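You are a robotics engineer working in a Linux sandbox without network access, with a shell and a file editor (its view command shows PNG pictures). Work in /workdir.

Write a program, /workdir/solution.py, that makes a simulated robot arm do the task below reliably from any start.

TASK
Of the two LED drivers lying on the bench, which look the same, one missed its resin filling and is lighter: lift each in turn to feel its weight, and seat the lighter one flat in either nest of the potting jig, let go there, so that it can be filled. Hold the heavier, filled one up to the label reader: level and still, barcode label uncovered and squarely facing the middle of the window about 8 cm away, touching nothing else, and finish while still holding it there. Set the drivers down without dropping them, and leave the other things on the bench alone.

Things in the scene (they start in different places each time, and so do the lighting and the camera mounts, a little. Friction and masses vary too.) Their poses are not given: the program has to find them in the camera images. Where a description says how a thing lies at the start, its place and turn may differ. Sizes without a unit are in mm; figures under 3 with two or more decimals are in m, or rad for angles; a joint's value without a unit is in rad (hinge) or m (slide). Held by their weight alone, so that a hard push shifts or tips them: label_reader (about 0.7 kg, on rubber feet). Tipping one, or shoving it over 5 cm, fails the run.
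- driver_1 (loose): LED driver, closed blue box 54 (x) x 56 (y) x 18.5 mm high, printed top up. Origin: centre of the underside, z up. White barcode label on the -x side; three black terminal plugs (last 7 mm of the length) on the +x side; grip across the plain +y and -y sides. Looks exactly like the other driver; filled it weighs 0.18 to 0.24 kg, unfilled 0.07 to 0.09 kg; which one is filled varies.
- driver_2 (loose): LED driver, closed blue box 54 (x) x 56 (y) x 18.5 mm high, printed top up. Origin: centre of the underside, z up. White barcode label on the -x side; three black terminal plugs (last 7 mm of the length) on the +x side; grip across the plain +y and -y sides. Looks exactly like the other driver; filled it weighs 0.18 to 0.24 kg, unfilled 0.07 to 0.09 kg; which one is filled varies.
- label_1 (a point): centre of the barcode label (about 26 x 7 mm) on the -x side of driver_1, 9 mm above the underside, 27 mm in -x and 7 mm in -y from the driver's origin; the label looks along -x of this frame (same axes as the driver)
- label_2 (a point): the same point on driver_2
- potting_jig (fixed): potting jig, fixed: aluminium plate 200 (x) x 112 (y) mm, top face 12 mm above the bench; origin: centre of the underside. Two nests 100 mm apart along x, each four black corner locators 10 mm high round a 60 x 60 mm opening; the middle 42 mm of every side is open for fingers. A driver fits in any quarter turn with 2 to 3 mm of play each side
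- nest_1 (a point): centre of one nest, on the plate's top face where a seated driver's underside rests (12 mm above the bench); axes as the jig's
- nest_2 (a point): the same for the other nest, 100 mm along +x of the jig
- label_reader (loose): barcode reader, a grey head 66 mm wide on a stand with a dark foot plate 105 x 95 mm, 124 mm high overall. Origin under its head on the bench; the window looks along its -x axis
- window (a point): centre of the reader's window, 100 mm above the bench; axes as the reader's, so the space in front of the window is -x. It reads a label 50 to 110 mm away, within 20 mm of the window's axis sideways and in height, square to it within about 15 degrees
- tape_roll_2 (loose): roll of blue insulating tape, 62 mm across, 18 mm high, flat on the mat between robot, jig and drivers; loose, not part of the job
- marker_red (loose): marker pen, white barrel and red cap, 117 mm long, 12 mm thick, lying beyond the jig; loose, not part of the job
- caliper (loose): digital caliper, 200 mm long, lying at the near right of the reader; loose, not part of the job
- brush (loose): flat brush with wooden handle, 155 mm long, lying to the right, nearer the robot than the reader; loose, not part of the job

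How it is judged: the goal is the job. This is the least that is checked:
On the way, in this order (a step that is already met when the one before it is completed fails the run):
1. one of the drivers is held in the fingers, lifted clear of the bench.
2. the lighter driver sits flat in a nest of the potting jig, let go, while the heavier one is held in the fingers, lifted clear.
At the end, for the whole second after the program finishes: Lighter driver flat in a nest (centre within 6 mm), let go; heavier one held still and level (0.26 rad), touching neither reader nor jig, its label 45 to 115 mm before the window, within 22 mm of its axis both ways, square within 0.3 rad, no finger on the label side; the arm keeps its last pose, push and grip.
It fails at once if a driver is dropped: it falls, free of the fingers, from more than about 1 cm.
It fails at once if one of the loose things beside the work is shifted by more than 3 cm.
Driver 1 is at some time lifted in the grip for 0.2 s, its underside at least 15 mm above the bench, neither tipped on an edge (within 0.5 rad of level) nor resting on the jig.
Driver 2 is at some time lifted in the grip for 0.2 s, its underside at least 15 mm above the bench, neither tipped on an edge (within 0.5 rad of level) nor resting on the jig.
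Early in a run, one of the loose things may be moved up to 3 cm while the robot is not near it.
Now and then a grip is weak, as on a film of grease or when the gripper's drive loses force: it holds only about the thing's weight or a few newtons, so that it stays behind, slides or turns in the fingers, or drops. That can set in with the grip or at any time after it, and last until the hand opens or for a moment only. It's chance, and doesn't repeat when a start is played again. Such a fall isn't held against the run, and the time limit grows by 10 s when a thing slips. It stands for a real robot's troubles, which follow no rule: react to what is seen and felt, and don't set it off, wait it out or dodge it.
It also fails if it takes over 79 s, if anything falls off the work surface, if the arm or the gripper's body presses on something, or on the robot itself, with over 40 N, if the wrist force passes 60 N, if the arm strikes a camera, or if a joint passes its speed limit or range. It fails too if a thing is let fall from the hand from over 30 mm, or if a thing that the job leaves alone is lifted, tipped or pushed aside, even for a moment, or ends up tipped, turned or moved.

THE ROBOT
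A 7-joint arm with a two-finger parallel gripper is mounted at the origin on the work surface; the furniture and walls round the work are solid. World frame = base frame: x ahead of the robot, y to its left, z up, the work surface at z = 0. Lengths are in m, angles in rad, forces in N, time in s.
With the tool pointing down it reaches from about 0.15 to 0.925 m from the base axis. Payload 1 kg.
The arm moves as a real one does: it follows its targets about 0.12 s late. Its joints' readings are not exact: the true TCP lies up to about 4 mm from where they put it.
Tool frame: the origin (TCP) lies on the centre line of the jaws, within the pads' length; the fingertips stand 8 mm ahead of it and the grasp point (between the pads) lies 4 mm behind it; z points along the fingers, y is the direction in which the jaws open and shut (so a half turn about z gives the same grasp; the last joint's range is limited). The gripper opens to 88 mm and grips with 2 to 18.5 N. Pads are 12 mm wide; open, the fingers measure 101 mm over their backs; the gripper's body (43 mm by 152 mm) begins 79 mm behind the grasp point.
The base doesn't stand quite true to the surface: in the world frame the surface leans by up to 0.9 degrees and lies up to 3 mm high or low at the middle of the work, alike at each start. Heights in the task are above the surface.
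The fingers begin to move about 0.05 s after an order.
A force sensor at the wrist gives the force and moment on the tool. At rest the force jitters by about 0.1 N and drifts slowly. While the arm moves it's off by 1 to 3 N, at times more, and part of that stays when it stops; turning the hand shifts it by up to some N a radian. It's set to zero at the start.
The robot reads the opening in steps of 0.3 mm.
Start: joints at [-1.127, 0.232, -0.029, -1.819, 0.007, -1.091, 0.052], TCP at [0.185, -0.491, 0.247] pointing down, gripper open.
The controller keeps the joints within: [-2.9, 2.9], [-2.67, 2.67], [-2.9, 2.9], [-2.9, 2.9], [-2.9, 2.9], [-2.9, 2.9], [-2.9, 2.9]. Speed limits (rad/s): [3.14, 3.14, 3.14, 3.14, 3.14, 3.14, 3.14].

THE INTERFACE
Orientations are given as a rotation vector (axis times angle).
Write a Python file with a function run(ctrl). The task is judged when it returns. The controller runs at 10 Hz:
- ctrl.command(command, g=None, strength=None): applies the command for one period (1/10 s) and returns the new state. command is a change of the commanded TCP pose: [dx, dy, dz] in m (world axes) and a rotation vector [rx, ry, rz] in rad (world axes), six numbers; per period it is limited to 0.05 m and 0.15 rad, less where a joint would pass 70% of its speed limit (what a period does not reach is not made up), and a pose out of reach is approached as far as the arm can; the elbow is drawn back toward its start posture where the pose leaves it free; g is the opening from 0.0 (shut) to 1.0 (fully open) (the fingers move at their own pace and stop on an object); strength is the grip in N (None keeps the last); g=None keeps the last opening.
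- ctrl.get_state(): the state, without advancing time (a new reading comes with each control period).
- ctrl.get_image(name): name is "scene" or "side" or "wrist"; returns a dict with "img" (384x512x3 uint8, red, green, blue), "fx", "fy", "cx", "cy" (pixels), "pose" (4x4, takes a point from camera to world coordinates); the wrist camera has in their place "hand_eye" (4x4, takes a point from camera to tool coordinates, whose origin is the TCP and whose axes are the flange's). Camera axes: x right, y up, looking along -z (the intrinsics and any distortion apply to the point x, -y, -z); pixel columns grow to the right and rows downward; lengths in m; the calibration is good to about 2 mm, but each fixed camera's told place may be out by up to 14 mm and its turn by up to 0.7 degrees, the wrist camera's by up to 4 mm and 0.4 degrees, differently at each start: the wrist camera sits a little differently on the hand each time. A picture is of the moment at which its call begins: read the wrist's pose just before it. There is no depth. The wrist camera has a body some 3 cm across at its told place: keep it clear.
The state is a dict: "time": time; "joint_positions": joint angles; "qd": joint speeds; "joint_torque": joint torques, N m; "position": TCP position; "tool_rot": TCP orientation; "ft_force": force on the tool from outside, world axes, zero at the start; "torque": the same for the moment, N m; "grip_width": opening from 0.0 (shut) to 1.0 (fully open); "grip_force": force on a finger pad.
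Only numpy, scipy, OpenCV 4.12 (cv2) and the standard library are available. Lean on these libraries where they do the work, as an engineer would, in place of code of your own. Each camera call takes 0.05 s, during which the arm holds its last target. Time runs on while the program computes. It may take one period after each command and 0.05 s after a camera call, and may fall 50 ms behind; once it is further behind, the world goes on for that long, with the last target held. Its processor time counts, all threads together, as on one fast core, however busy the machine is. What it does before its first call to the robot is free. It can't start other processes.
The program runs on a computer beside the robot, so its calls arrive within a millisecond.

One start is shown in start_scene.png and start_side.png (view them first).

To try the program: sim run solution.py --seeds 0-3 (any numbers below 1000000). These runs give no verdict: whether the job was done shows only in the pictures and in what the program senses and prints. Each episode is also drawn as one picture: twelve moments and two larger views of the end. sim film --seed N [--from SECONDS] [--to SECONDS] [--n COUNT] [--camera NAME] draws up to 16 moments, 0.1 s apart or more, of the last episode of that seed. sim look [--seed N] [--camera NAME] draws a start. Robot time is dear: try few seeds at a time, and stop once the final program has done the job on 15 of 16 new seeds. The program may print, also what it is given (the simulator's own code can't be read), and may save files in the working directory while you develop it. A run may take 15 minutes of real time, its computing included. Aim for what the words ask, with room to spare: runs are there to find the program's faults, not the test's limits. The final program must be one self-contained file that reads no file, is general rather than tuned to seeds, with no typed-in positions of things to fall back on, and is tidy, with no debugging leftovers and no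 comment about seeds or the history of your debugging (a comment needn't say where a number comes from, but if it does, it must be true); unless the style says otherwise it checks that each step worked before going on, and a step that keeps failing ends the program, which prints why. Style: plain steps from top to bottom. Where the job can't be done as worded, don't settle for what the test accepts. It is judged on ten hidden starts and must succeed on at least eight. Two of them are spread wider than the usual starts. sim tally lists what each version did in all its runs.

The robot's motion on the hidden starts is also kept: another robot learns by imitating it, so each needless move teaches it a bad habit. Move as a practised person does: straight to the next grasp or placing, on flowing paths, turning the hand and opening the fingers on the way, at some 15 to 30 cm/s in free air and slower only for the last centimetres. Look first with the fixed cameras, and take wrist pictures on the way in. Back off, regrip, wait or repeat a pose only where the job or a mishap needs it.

View /workdir/start_scene.png

View /workdir/start_side.png

```bash
cd /workdir; ls -la; sim --help; sim run --help; sim look --help; sim film --help; nproc; python3 -V
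```

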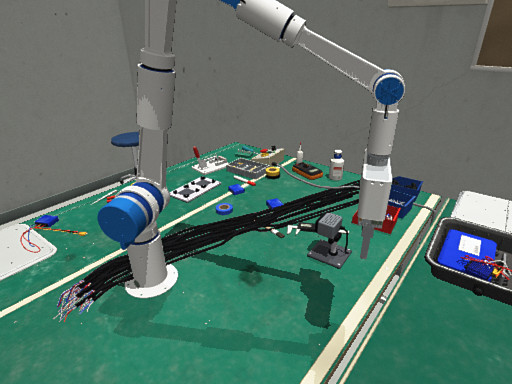

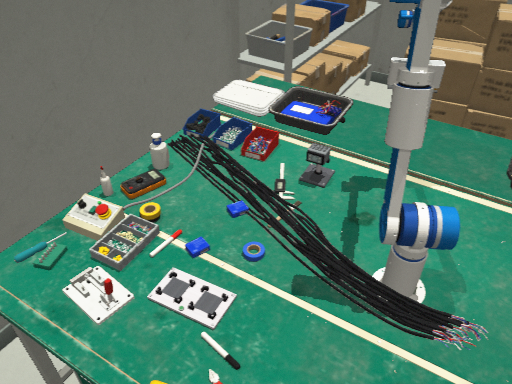

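```text
total 660
drwxr-xr-x  3 agent agent   4096 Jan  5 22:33 .
drwxr-xr-x 23 root  root    4096 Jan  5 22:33 ..
drwxr-xr-x  2 agent agent   4096 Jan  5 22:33 pics
-rw-r--r--  1 agent agent 312412 Jan  1  1970 start_scene.png
-rw-r--r--  1 agent agent 345164 Jan  1  1970 start_side.png
usage: sim [-h] {run,look,film,tally} ...

positional arguments:
  {run,look,film,tally}

options:
  -h, --help            show this help message and exit
usage: sim run [-h] [--seeds SEEDS] [--film] program

positional arguments:
  program

options:
  -h, --help     show this help message and exit
  --seeds SEEDS
  --film
usage: sim look [-h] [--seed SEED] [--camera CAMERA]

options:
  -h, --help       show this help message and exit
  --seed SEED
  --camera CAMERA
usage: sim film [-h] [--seed SEED] [--from START] [--to STOP] [--n N]
                [--camera CAMERA]

options:
  -h, --help       show this help message and exit
  --seed SEED
  --from START
  --to STOP
  --n N
  --camera CAMERA
4
Python 3.13.15
```

```bash
cd /workdir; mkdir -p dev; cat > dev/cap.py <<'E'
import numpy as np, cv2, pickle, os, time
def run(ctrl):
    d={n:ctrl.get_image(n) for n in ('scene','side','wrist')}
    s=ctrl.get_state()
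    d['state']=s
    np.set_printoptions(precision=4,suppress=True)
    for n in ('scene','side','wrist'):
        print(n,{k:v for k,v in d[n].items() if k!='img'})
    print(s)
    fn='dev/cap_%d.pkl'%(int(d['scene']['img'].sum())%100000)
    print(fn)
    pickle.dump(d,open(fn,'wb'))
E
time sim run dev/cap.py --seeds 0-1; ls pics dev; sim look --seed 2; sim look --seed 2 --camera wrist; python3 -c "
import cv2
for n in ('scene','side'):
    cv2.imwrite('dev/big_%s.png'%n,cv2.resize(cv2.imread('start_%s.png'%n),None,fx=3,fy=3,interpolation=cv2.INTER_CUBIC))"
```

View /workdir/dev/big_side.png

View /workdir/dev/big_scene.png

```text
seed 0: ran (1.45 s)
  peaks (forces smoothed over 0.04 s; joint_speed as a share of its limit): {'wrist_N': 0.01, 'joint_speed': 0.0}
  printed:
    scene {'fx': 327.14692527025596, 'fy': 327.14692527025596, 'cx': 259.486723671749, 'cy': 190.5082406848511, 'pose': array([[ 0.6008,  0.3877, -0.6991, -0.3545],
           [-0.7982,  0.243 , -0.5512, -0.6845],
           [-0.0439,  0.8892,  0.4555,  0.6118],
           [ 0.    ,  0.    ,  0.    ,  1.    ]])}
    side {'fx': 439.15998939461696, 'fy': 439.15998939461696, 'cx': 253.86617410001176, 'cy': 192.56244799616337, 'pose': array([[-0.8532,  0.3352, -0.3997, -0.0805],
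           [-0.5216, -0.5443,  0.657 ,  0.8309],
           [ 0.0027,  0.7691,  0.6392,  0.9242],
           [ 0.    ,  0.    ,  0.    ,  1.    ]])}
    wrist {'fx': 369.1787398523535, 'fy': 369.1787398523535, 'cx': 254.82633678271833, 'cy': 193.50420660292482, 'hand_eye': array([[ 0.0011,  0.9674,  0.2534,  0.0671],
           [ 1.    , -0.0011, -0.0002, -0.0215],
           [ 0.0001,  0.2534, -0.9674, -0.1393],
           [ 0.    ,  0.    ,  0.    ,  1.    ]])}
    {'time': 0.15, 'joint_positions': array([-1.1265,  0.2315, -0.0286, -1.8203,  0.0076, -1.091 ,  0.0521]), 'qd': array([-0.0015, -0.0006,  0.0001, -0.001 ,  0.0006, -0.0001,  0.0008]), 'joint_torque': array([  0.1021, -13.0778,  -0.2601,   5.8186,  -0.2002,   0.0754,
             0.0257]), 'position': array([ 0.1852, -0.4907,  0.2461]), 'tool_rot': array([-2.5833,  1.7864,  0.0014]), 'ft_force': array([-0.0109,  0.071 , -0.0557]), 'torque': array([-0.0062, -0.0212,  0.0086]), 'grip_force': 0.0, 'grip_width': 1.0014185201997277}
    dev/cap_79717.pkl
seed 1: ran (1.45 s)
  peaks (forces smoothed over 0.04 s; joint_speed as a share of its limit): {'wrist_N': 0.01, 'joint_speed': 0.0}
  printed:
    scene {'fx': 327.14692527025596, 'fy': 327.14692527025596, 'cx': 259.486723671749, 'cy': 190.5082406848511, 'pose': array([[ 0.6116,  0.3645, -0.7022, -0.335 ],
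           [-0.791 ,  0.2659, -0.551 , -0.6638],
           [-0.0141,  0.8924,  0.451 ,  0.6066],
           [ 0.    ,  0.    ,  0.    ,  1.    ]])}
    side {'fx': 439.15998939461696, 'fy': 439.15998939461696, 'cx': 253.86617410001176, 'cy': 192.56244799616337, 'pose': array([[-0.8642,  0.3324, -0.3778, -0.0624],
           [-0.5031, -0.5574,  0.6605,  0.835 ],
           [ 0.009 ,  0.7608,  0.6489,  0.9481],
           [ 0.    ,  0.    ,  0.    ,  1.    ]])}
    wrist {'fx': 369.1787398523535, 'fy': 369.1787398523535, 'cx': 254.82633678271833, 'cy': 193.50420660292482, 'hand_eye': array([[ 0.0011,  0.9674,  0.2534,  0.0671],
           [ 1.    , -0.0011, -0.0002, -0.0215],
           [ 0.0001,  0.2534, -0.9674, -0.1393],
           [ 0.    ,  0.    ,  0.    ,  1.    ]])}
    {'time': 0.15, 'joint_positions': array([-1.1265,  0.2315, -0.0287, -1.8203,  0.0076, -1.091 ,  0.0521]), 'qd': array([-0.0009, -0.    ,  0.0004,  0.0011, -0.0006,  0.0022,  0.0002]), 'joint_torque': array([  0.137 , -13.0376,  -0.2671,   5.8882,  -0.2141,   0.0249,
            -0.0072]), 'position': array([ 0.1852, -0.4907,  0.2461]), 'tool_rot': array([-2.5833,  1.7864,  0.0014]), 'ft_force': array([ 0.0651, -0.005 ,  0.0047]), 'torque': array([-0.0082,  0.0067, -0.0095]), 'grip_force': 0.0, 'grip_width': 1.0014185201997277}
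    dev/cap_20018.pkl
2 run
dev:
cap.py
cap_20018.pkl
cap_79717.pkl

pics:
picture: /workdir/pics/look_1.png
picture: /workdir/pics/look_2.png

real	0m10.726s
user	0m0.046s
sys	0m0.012s
```

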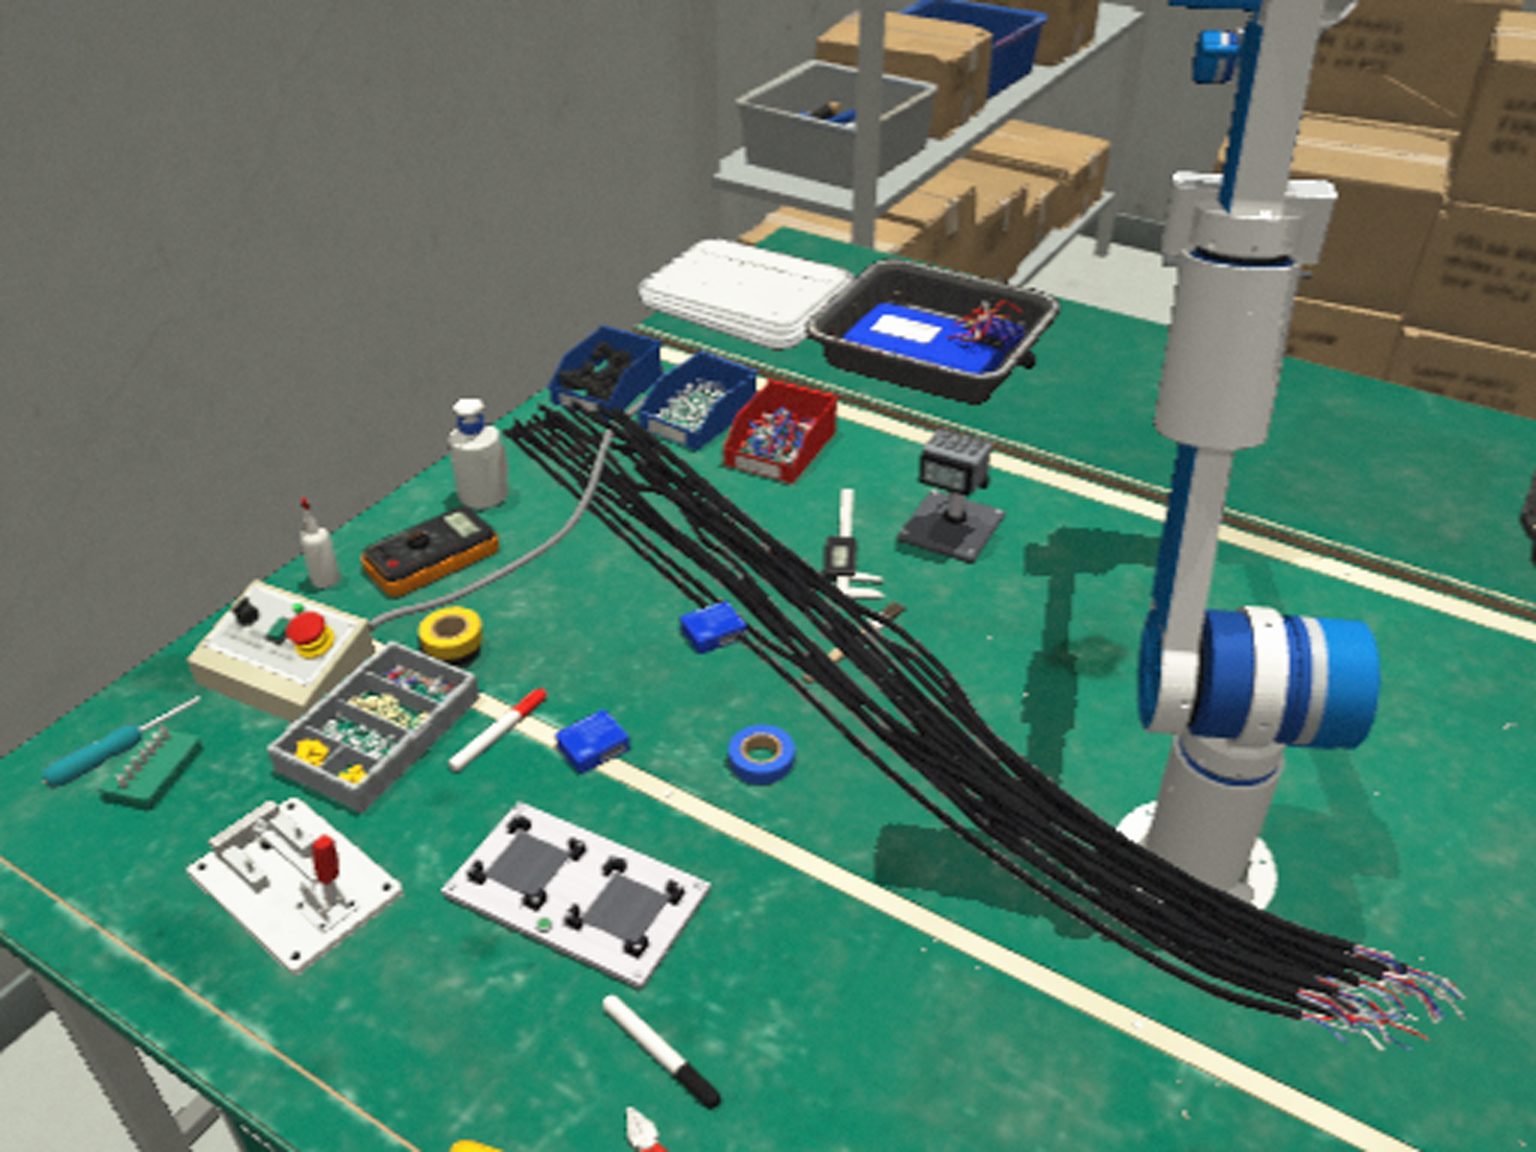

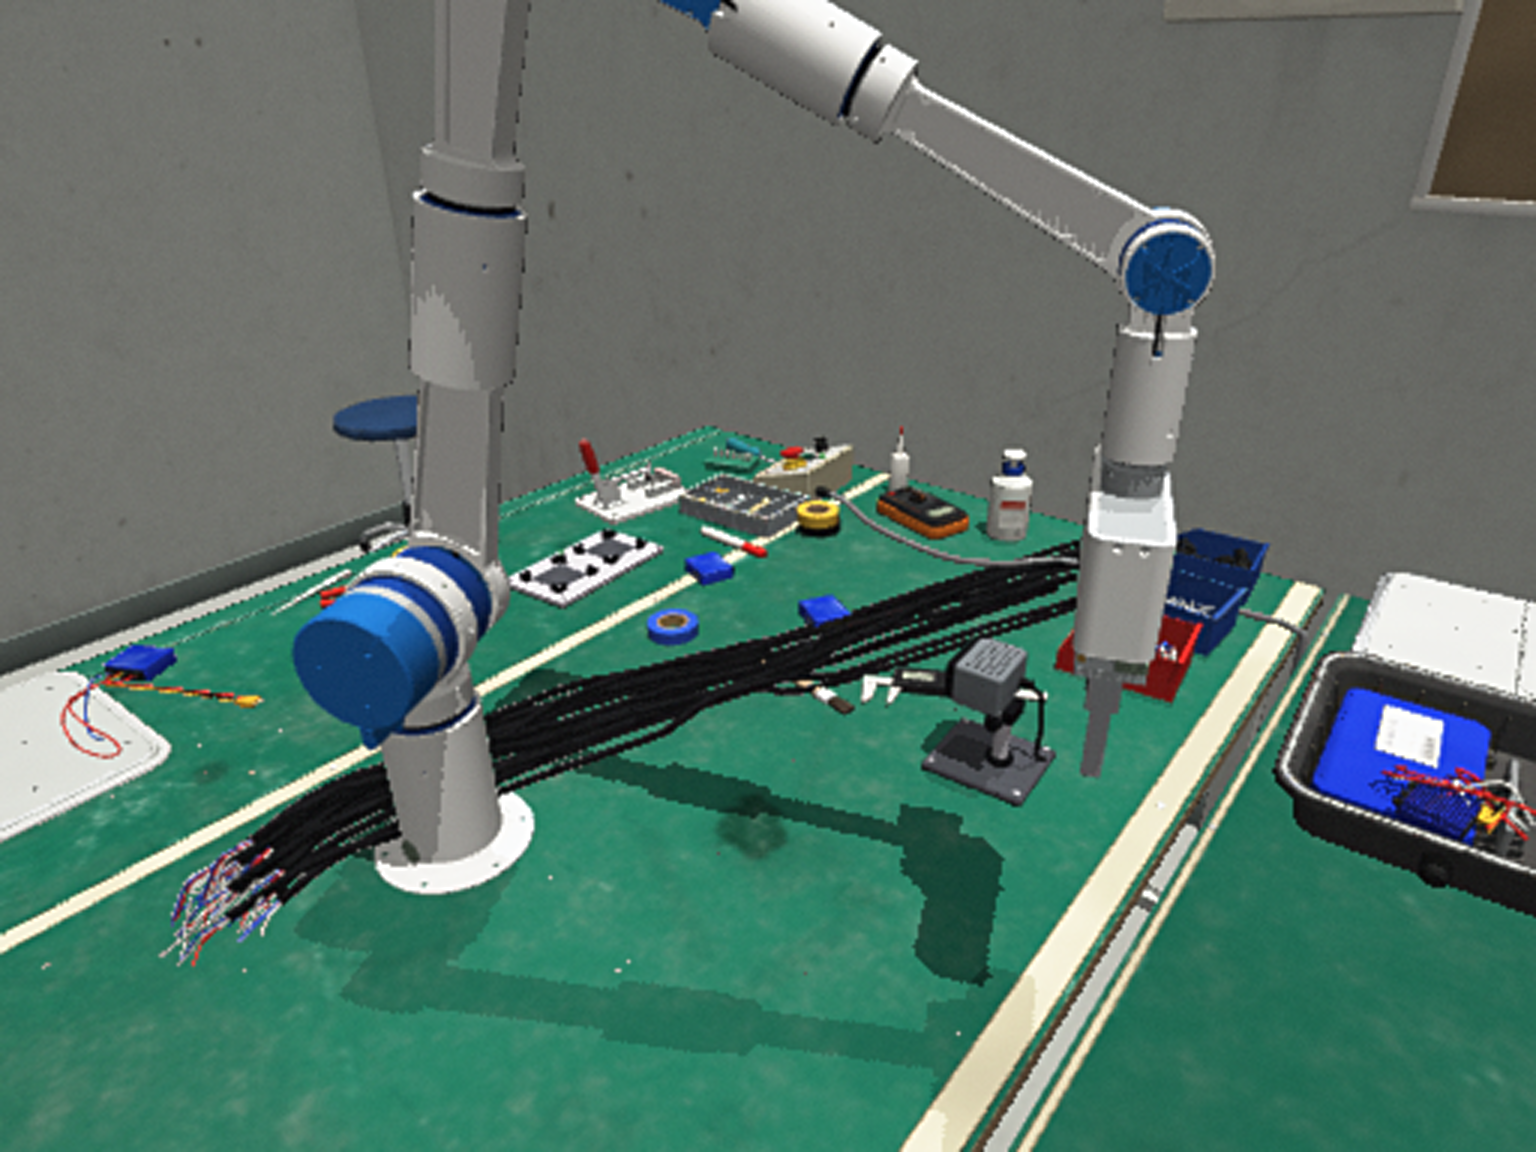

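```bash
cd /workdir; python3 -c "
import cv2
for i in (1,2): print(cv2.imread('pics/look_%d.png'%i).shape)"; time (for s in 3 4 5 6 7 8 9 10 11; do sim look --seed $s --camera side; done); python3 -c "
import cv2,numpy as np
im=[cv2.imread('pics/look_%d.png'%i) for i in range(3,12)]
print(im[0].shape)
im=[cv2.resize(i,(640,480),interpolation=cv2.INTER_AREA) for i in im]
cv2.imwrite('dev/m.png',np.vstack([np.hstack(im[i:i+3]) for i in (0,3,6)]))"
```

View /workdir/dev/m.png

View /workdir/pics/look_2.png

```text
(384, 512, 3)
(384, 512, 3)
picture: /workdir/pics/look_3.png
picture: /workdir/pics/look_4.png
picture: /workdir/pics/look_5.png
picture: /workdir/pics/look_6.png
picture: /workdir/pics/look_7.png
picture: /workdir/pics/look_8.png
picture: /workdir/pics/look_9.png
picture: /workdir/pics/look_10.png
picture: /workdir/pics/look_11.png
(384, 512, 3)

real	0m45.447s
user	0m0.381s
sys	0m0.150s
```

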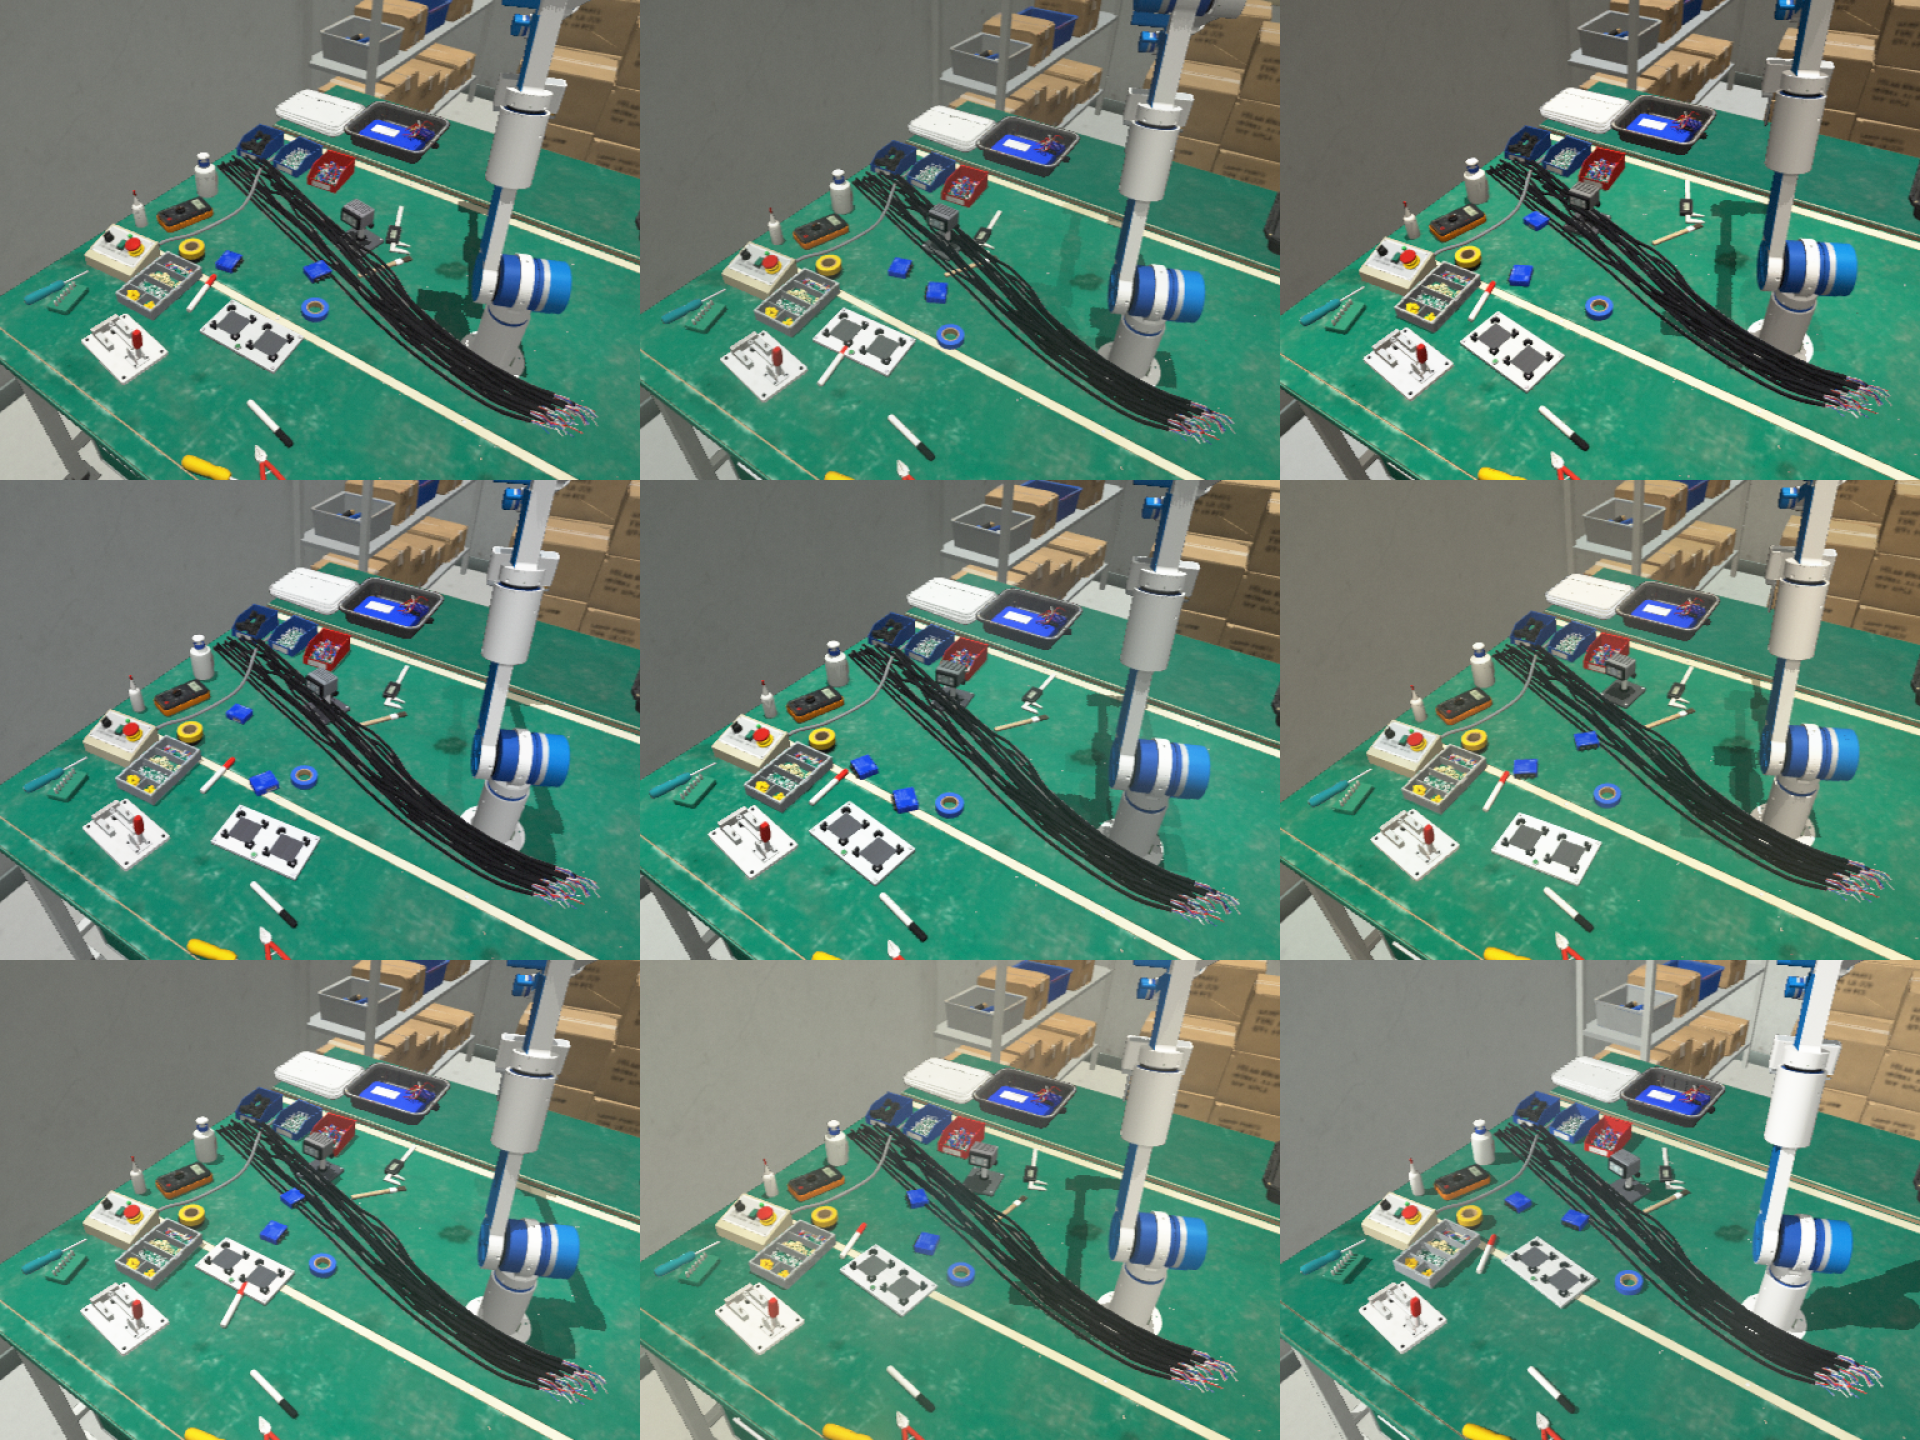

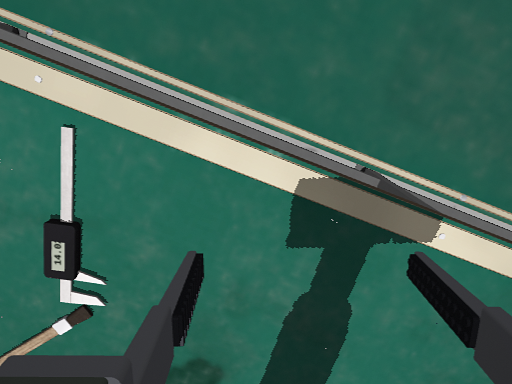

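```bash
cd /workdir; cat > dev/u.py <<'E'
import numpy as np, cv2, pickle
from scipy.spatial.transform import Rotation as Ro
np.set_printoptions(precision=4,suppress=True,linewidth=160)
def proj(c,P):
    T=c['pose'];p=(np.asarray(P)-T[:3,3])@T[:3,:3]
    return np.stack([c['cx']+c['fx']*p[...,0]/-p[...,2],c['cy']+c['fy']*p[...,1]/p[...,2]],-1)
def ray(c,uv):
    uv=np.asarray(uv,float);T=c['pose']
    return np.stack([(uv[...,0]-c['cx'])/c['fx'],-(uv[...,1]-c['cy'])/c['fy'],-np.ones(uv.shape[:-1])],-1)@T[:3,:3].T
def back(c,uv,z):
    d=ray(c,uv);o=c['pose'][:3,3]
    return o+d*((z-o[2])/d[...,2])[...,None]
def ortho(c,x0,x1,y0,y1,z,r):
    X,Y=np.meshgrid(np.arange(x0,x1,r),np.arange(y1,y0,-r))
    uv=proj(c,np.stack([X,Y,X*0+z],-1)).astype(np.float32)
    return cv2.remap(c['img'],uv[...,0],uv[...,1],cv2.INTER_CUBIC)
def save(fn,im): cv2.imwrite(fn,im[...,::-1])
E
cd dev; python3 -c "
from u import *
rows=[]
for f in ('cap_79717.pkl','cap_20018.pkl'):
    d=pickle.load(open(f,'rb'));r=[]
    for n in ('side','scene'):
        o=ortho(d[n],0,.9,-.5,.5,.01,.00125)
        for i in range(10):
            cv2.line(o,(i*80,0),(i*80,800),(255,255,0),1);cv2.line(o,(0,i*80),(800,i*80),(255,255,0),1)
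        r.append(o)
    rows.append(np.hstack(r))
save('m.png',np.vstack(rows))"
```

View /workdir/dev/m.png

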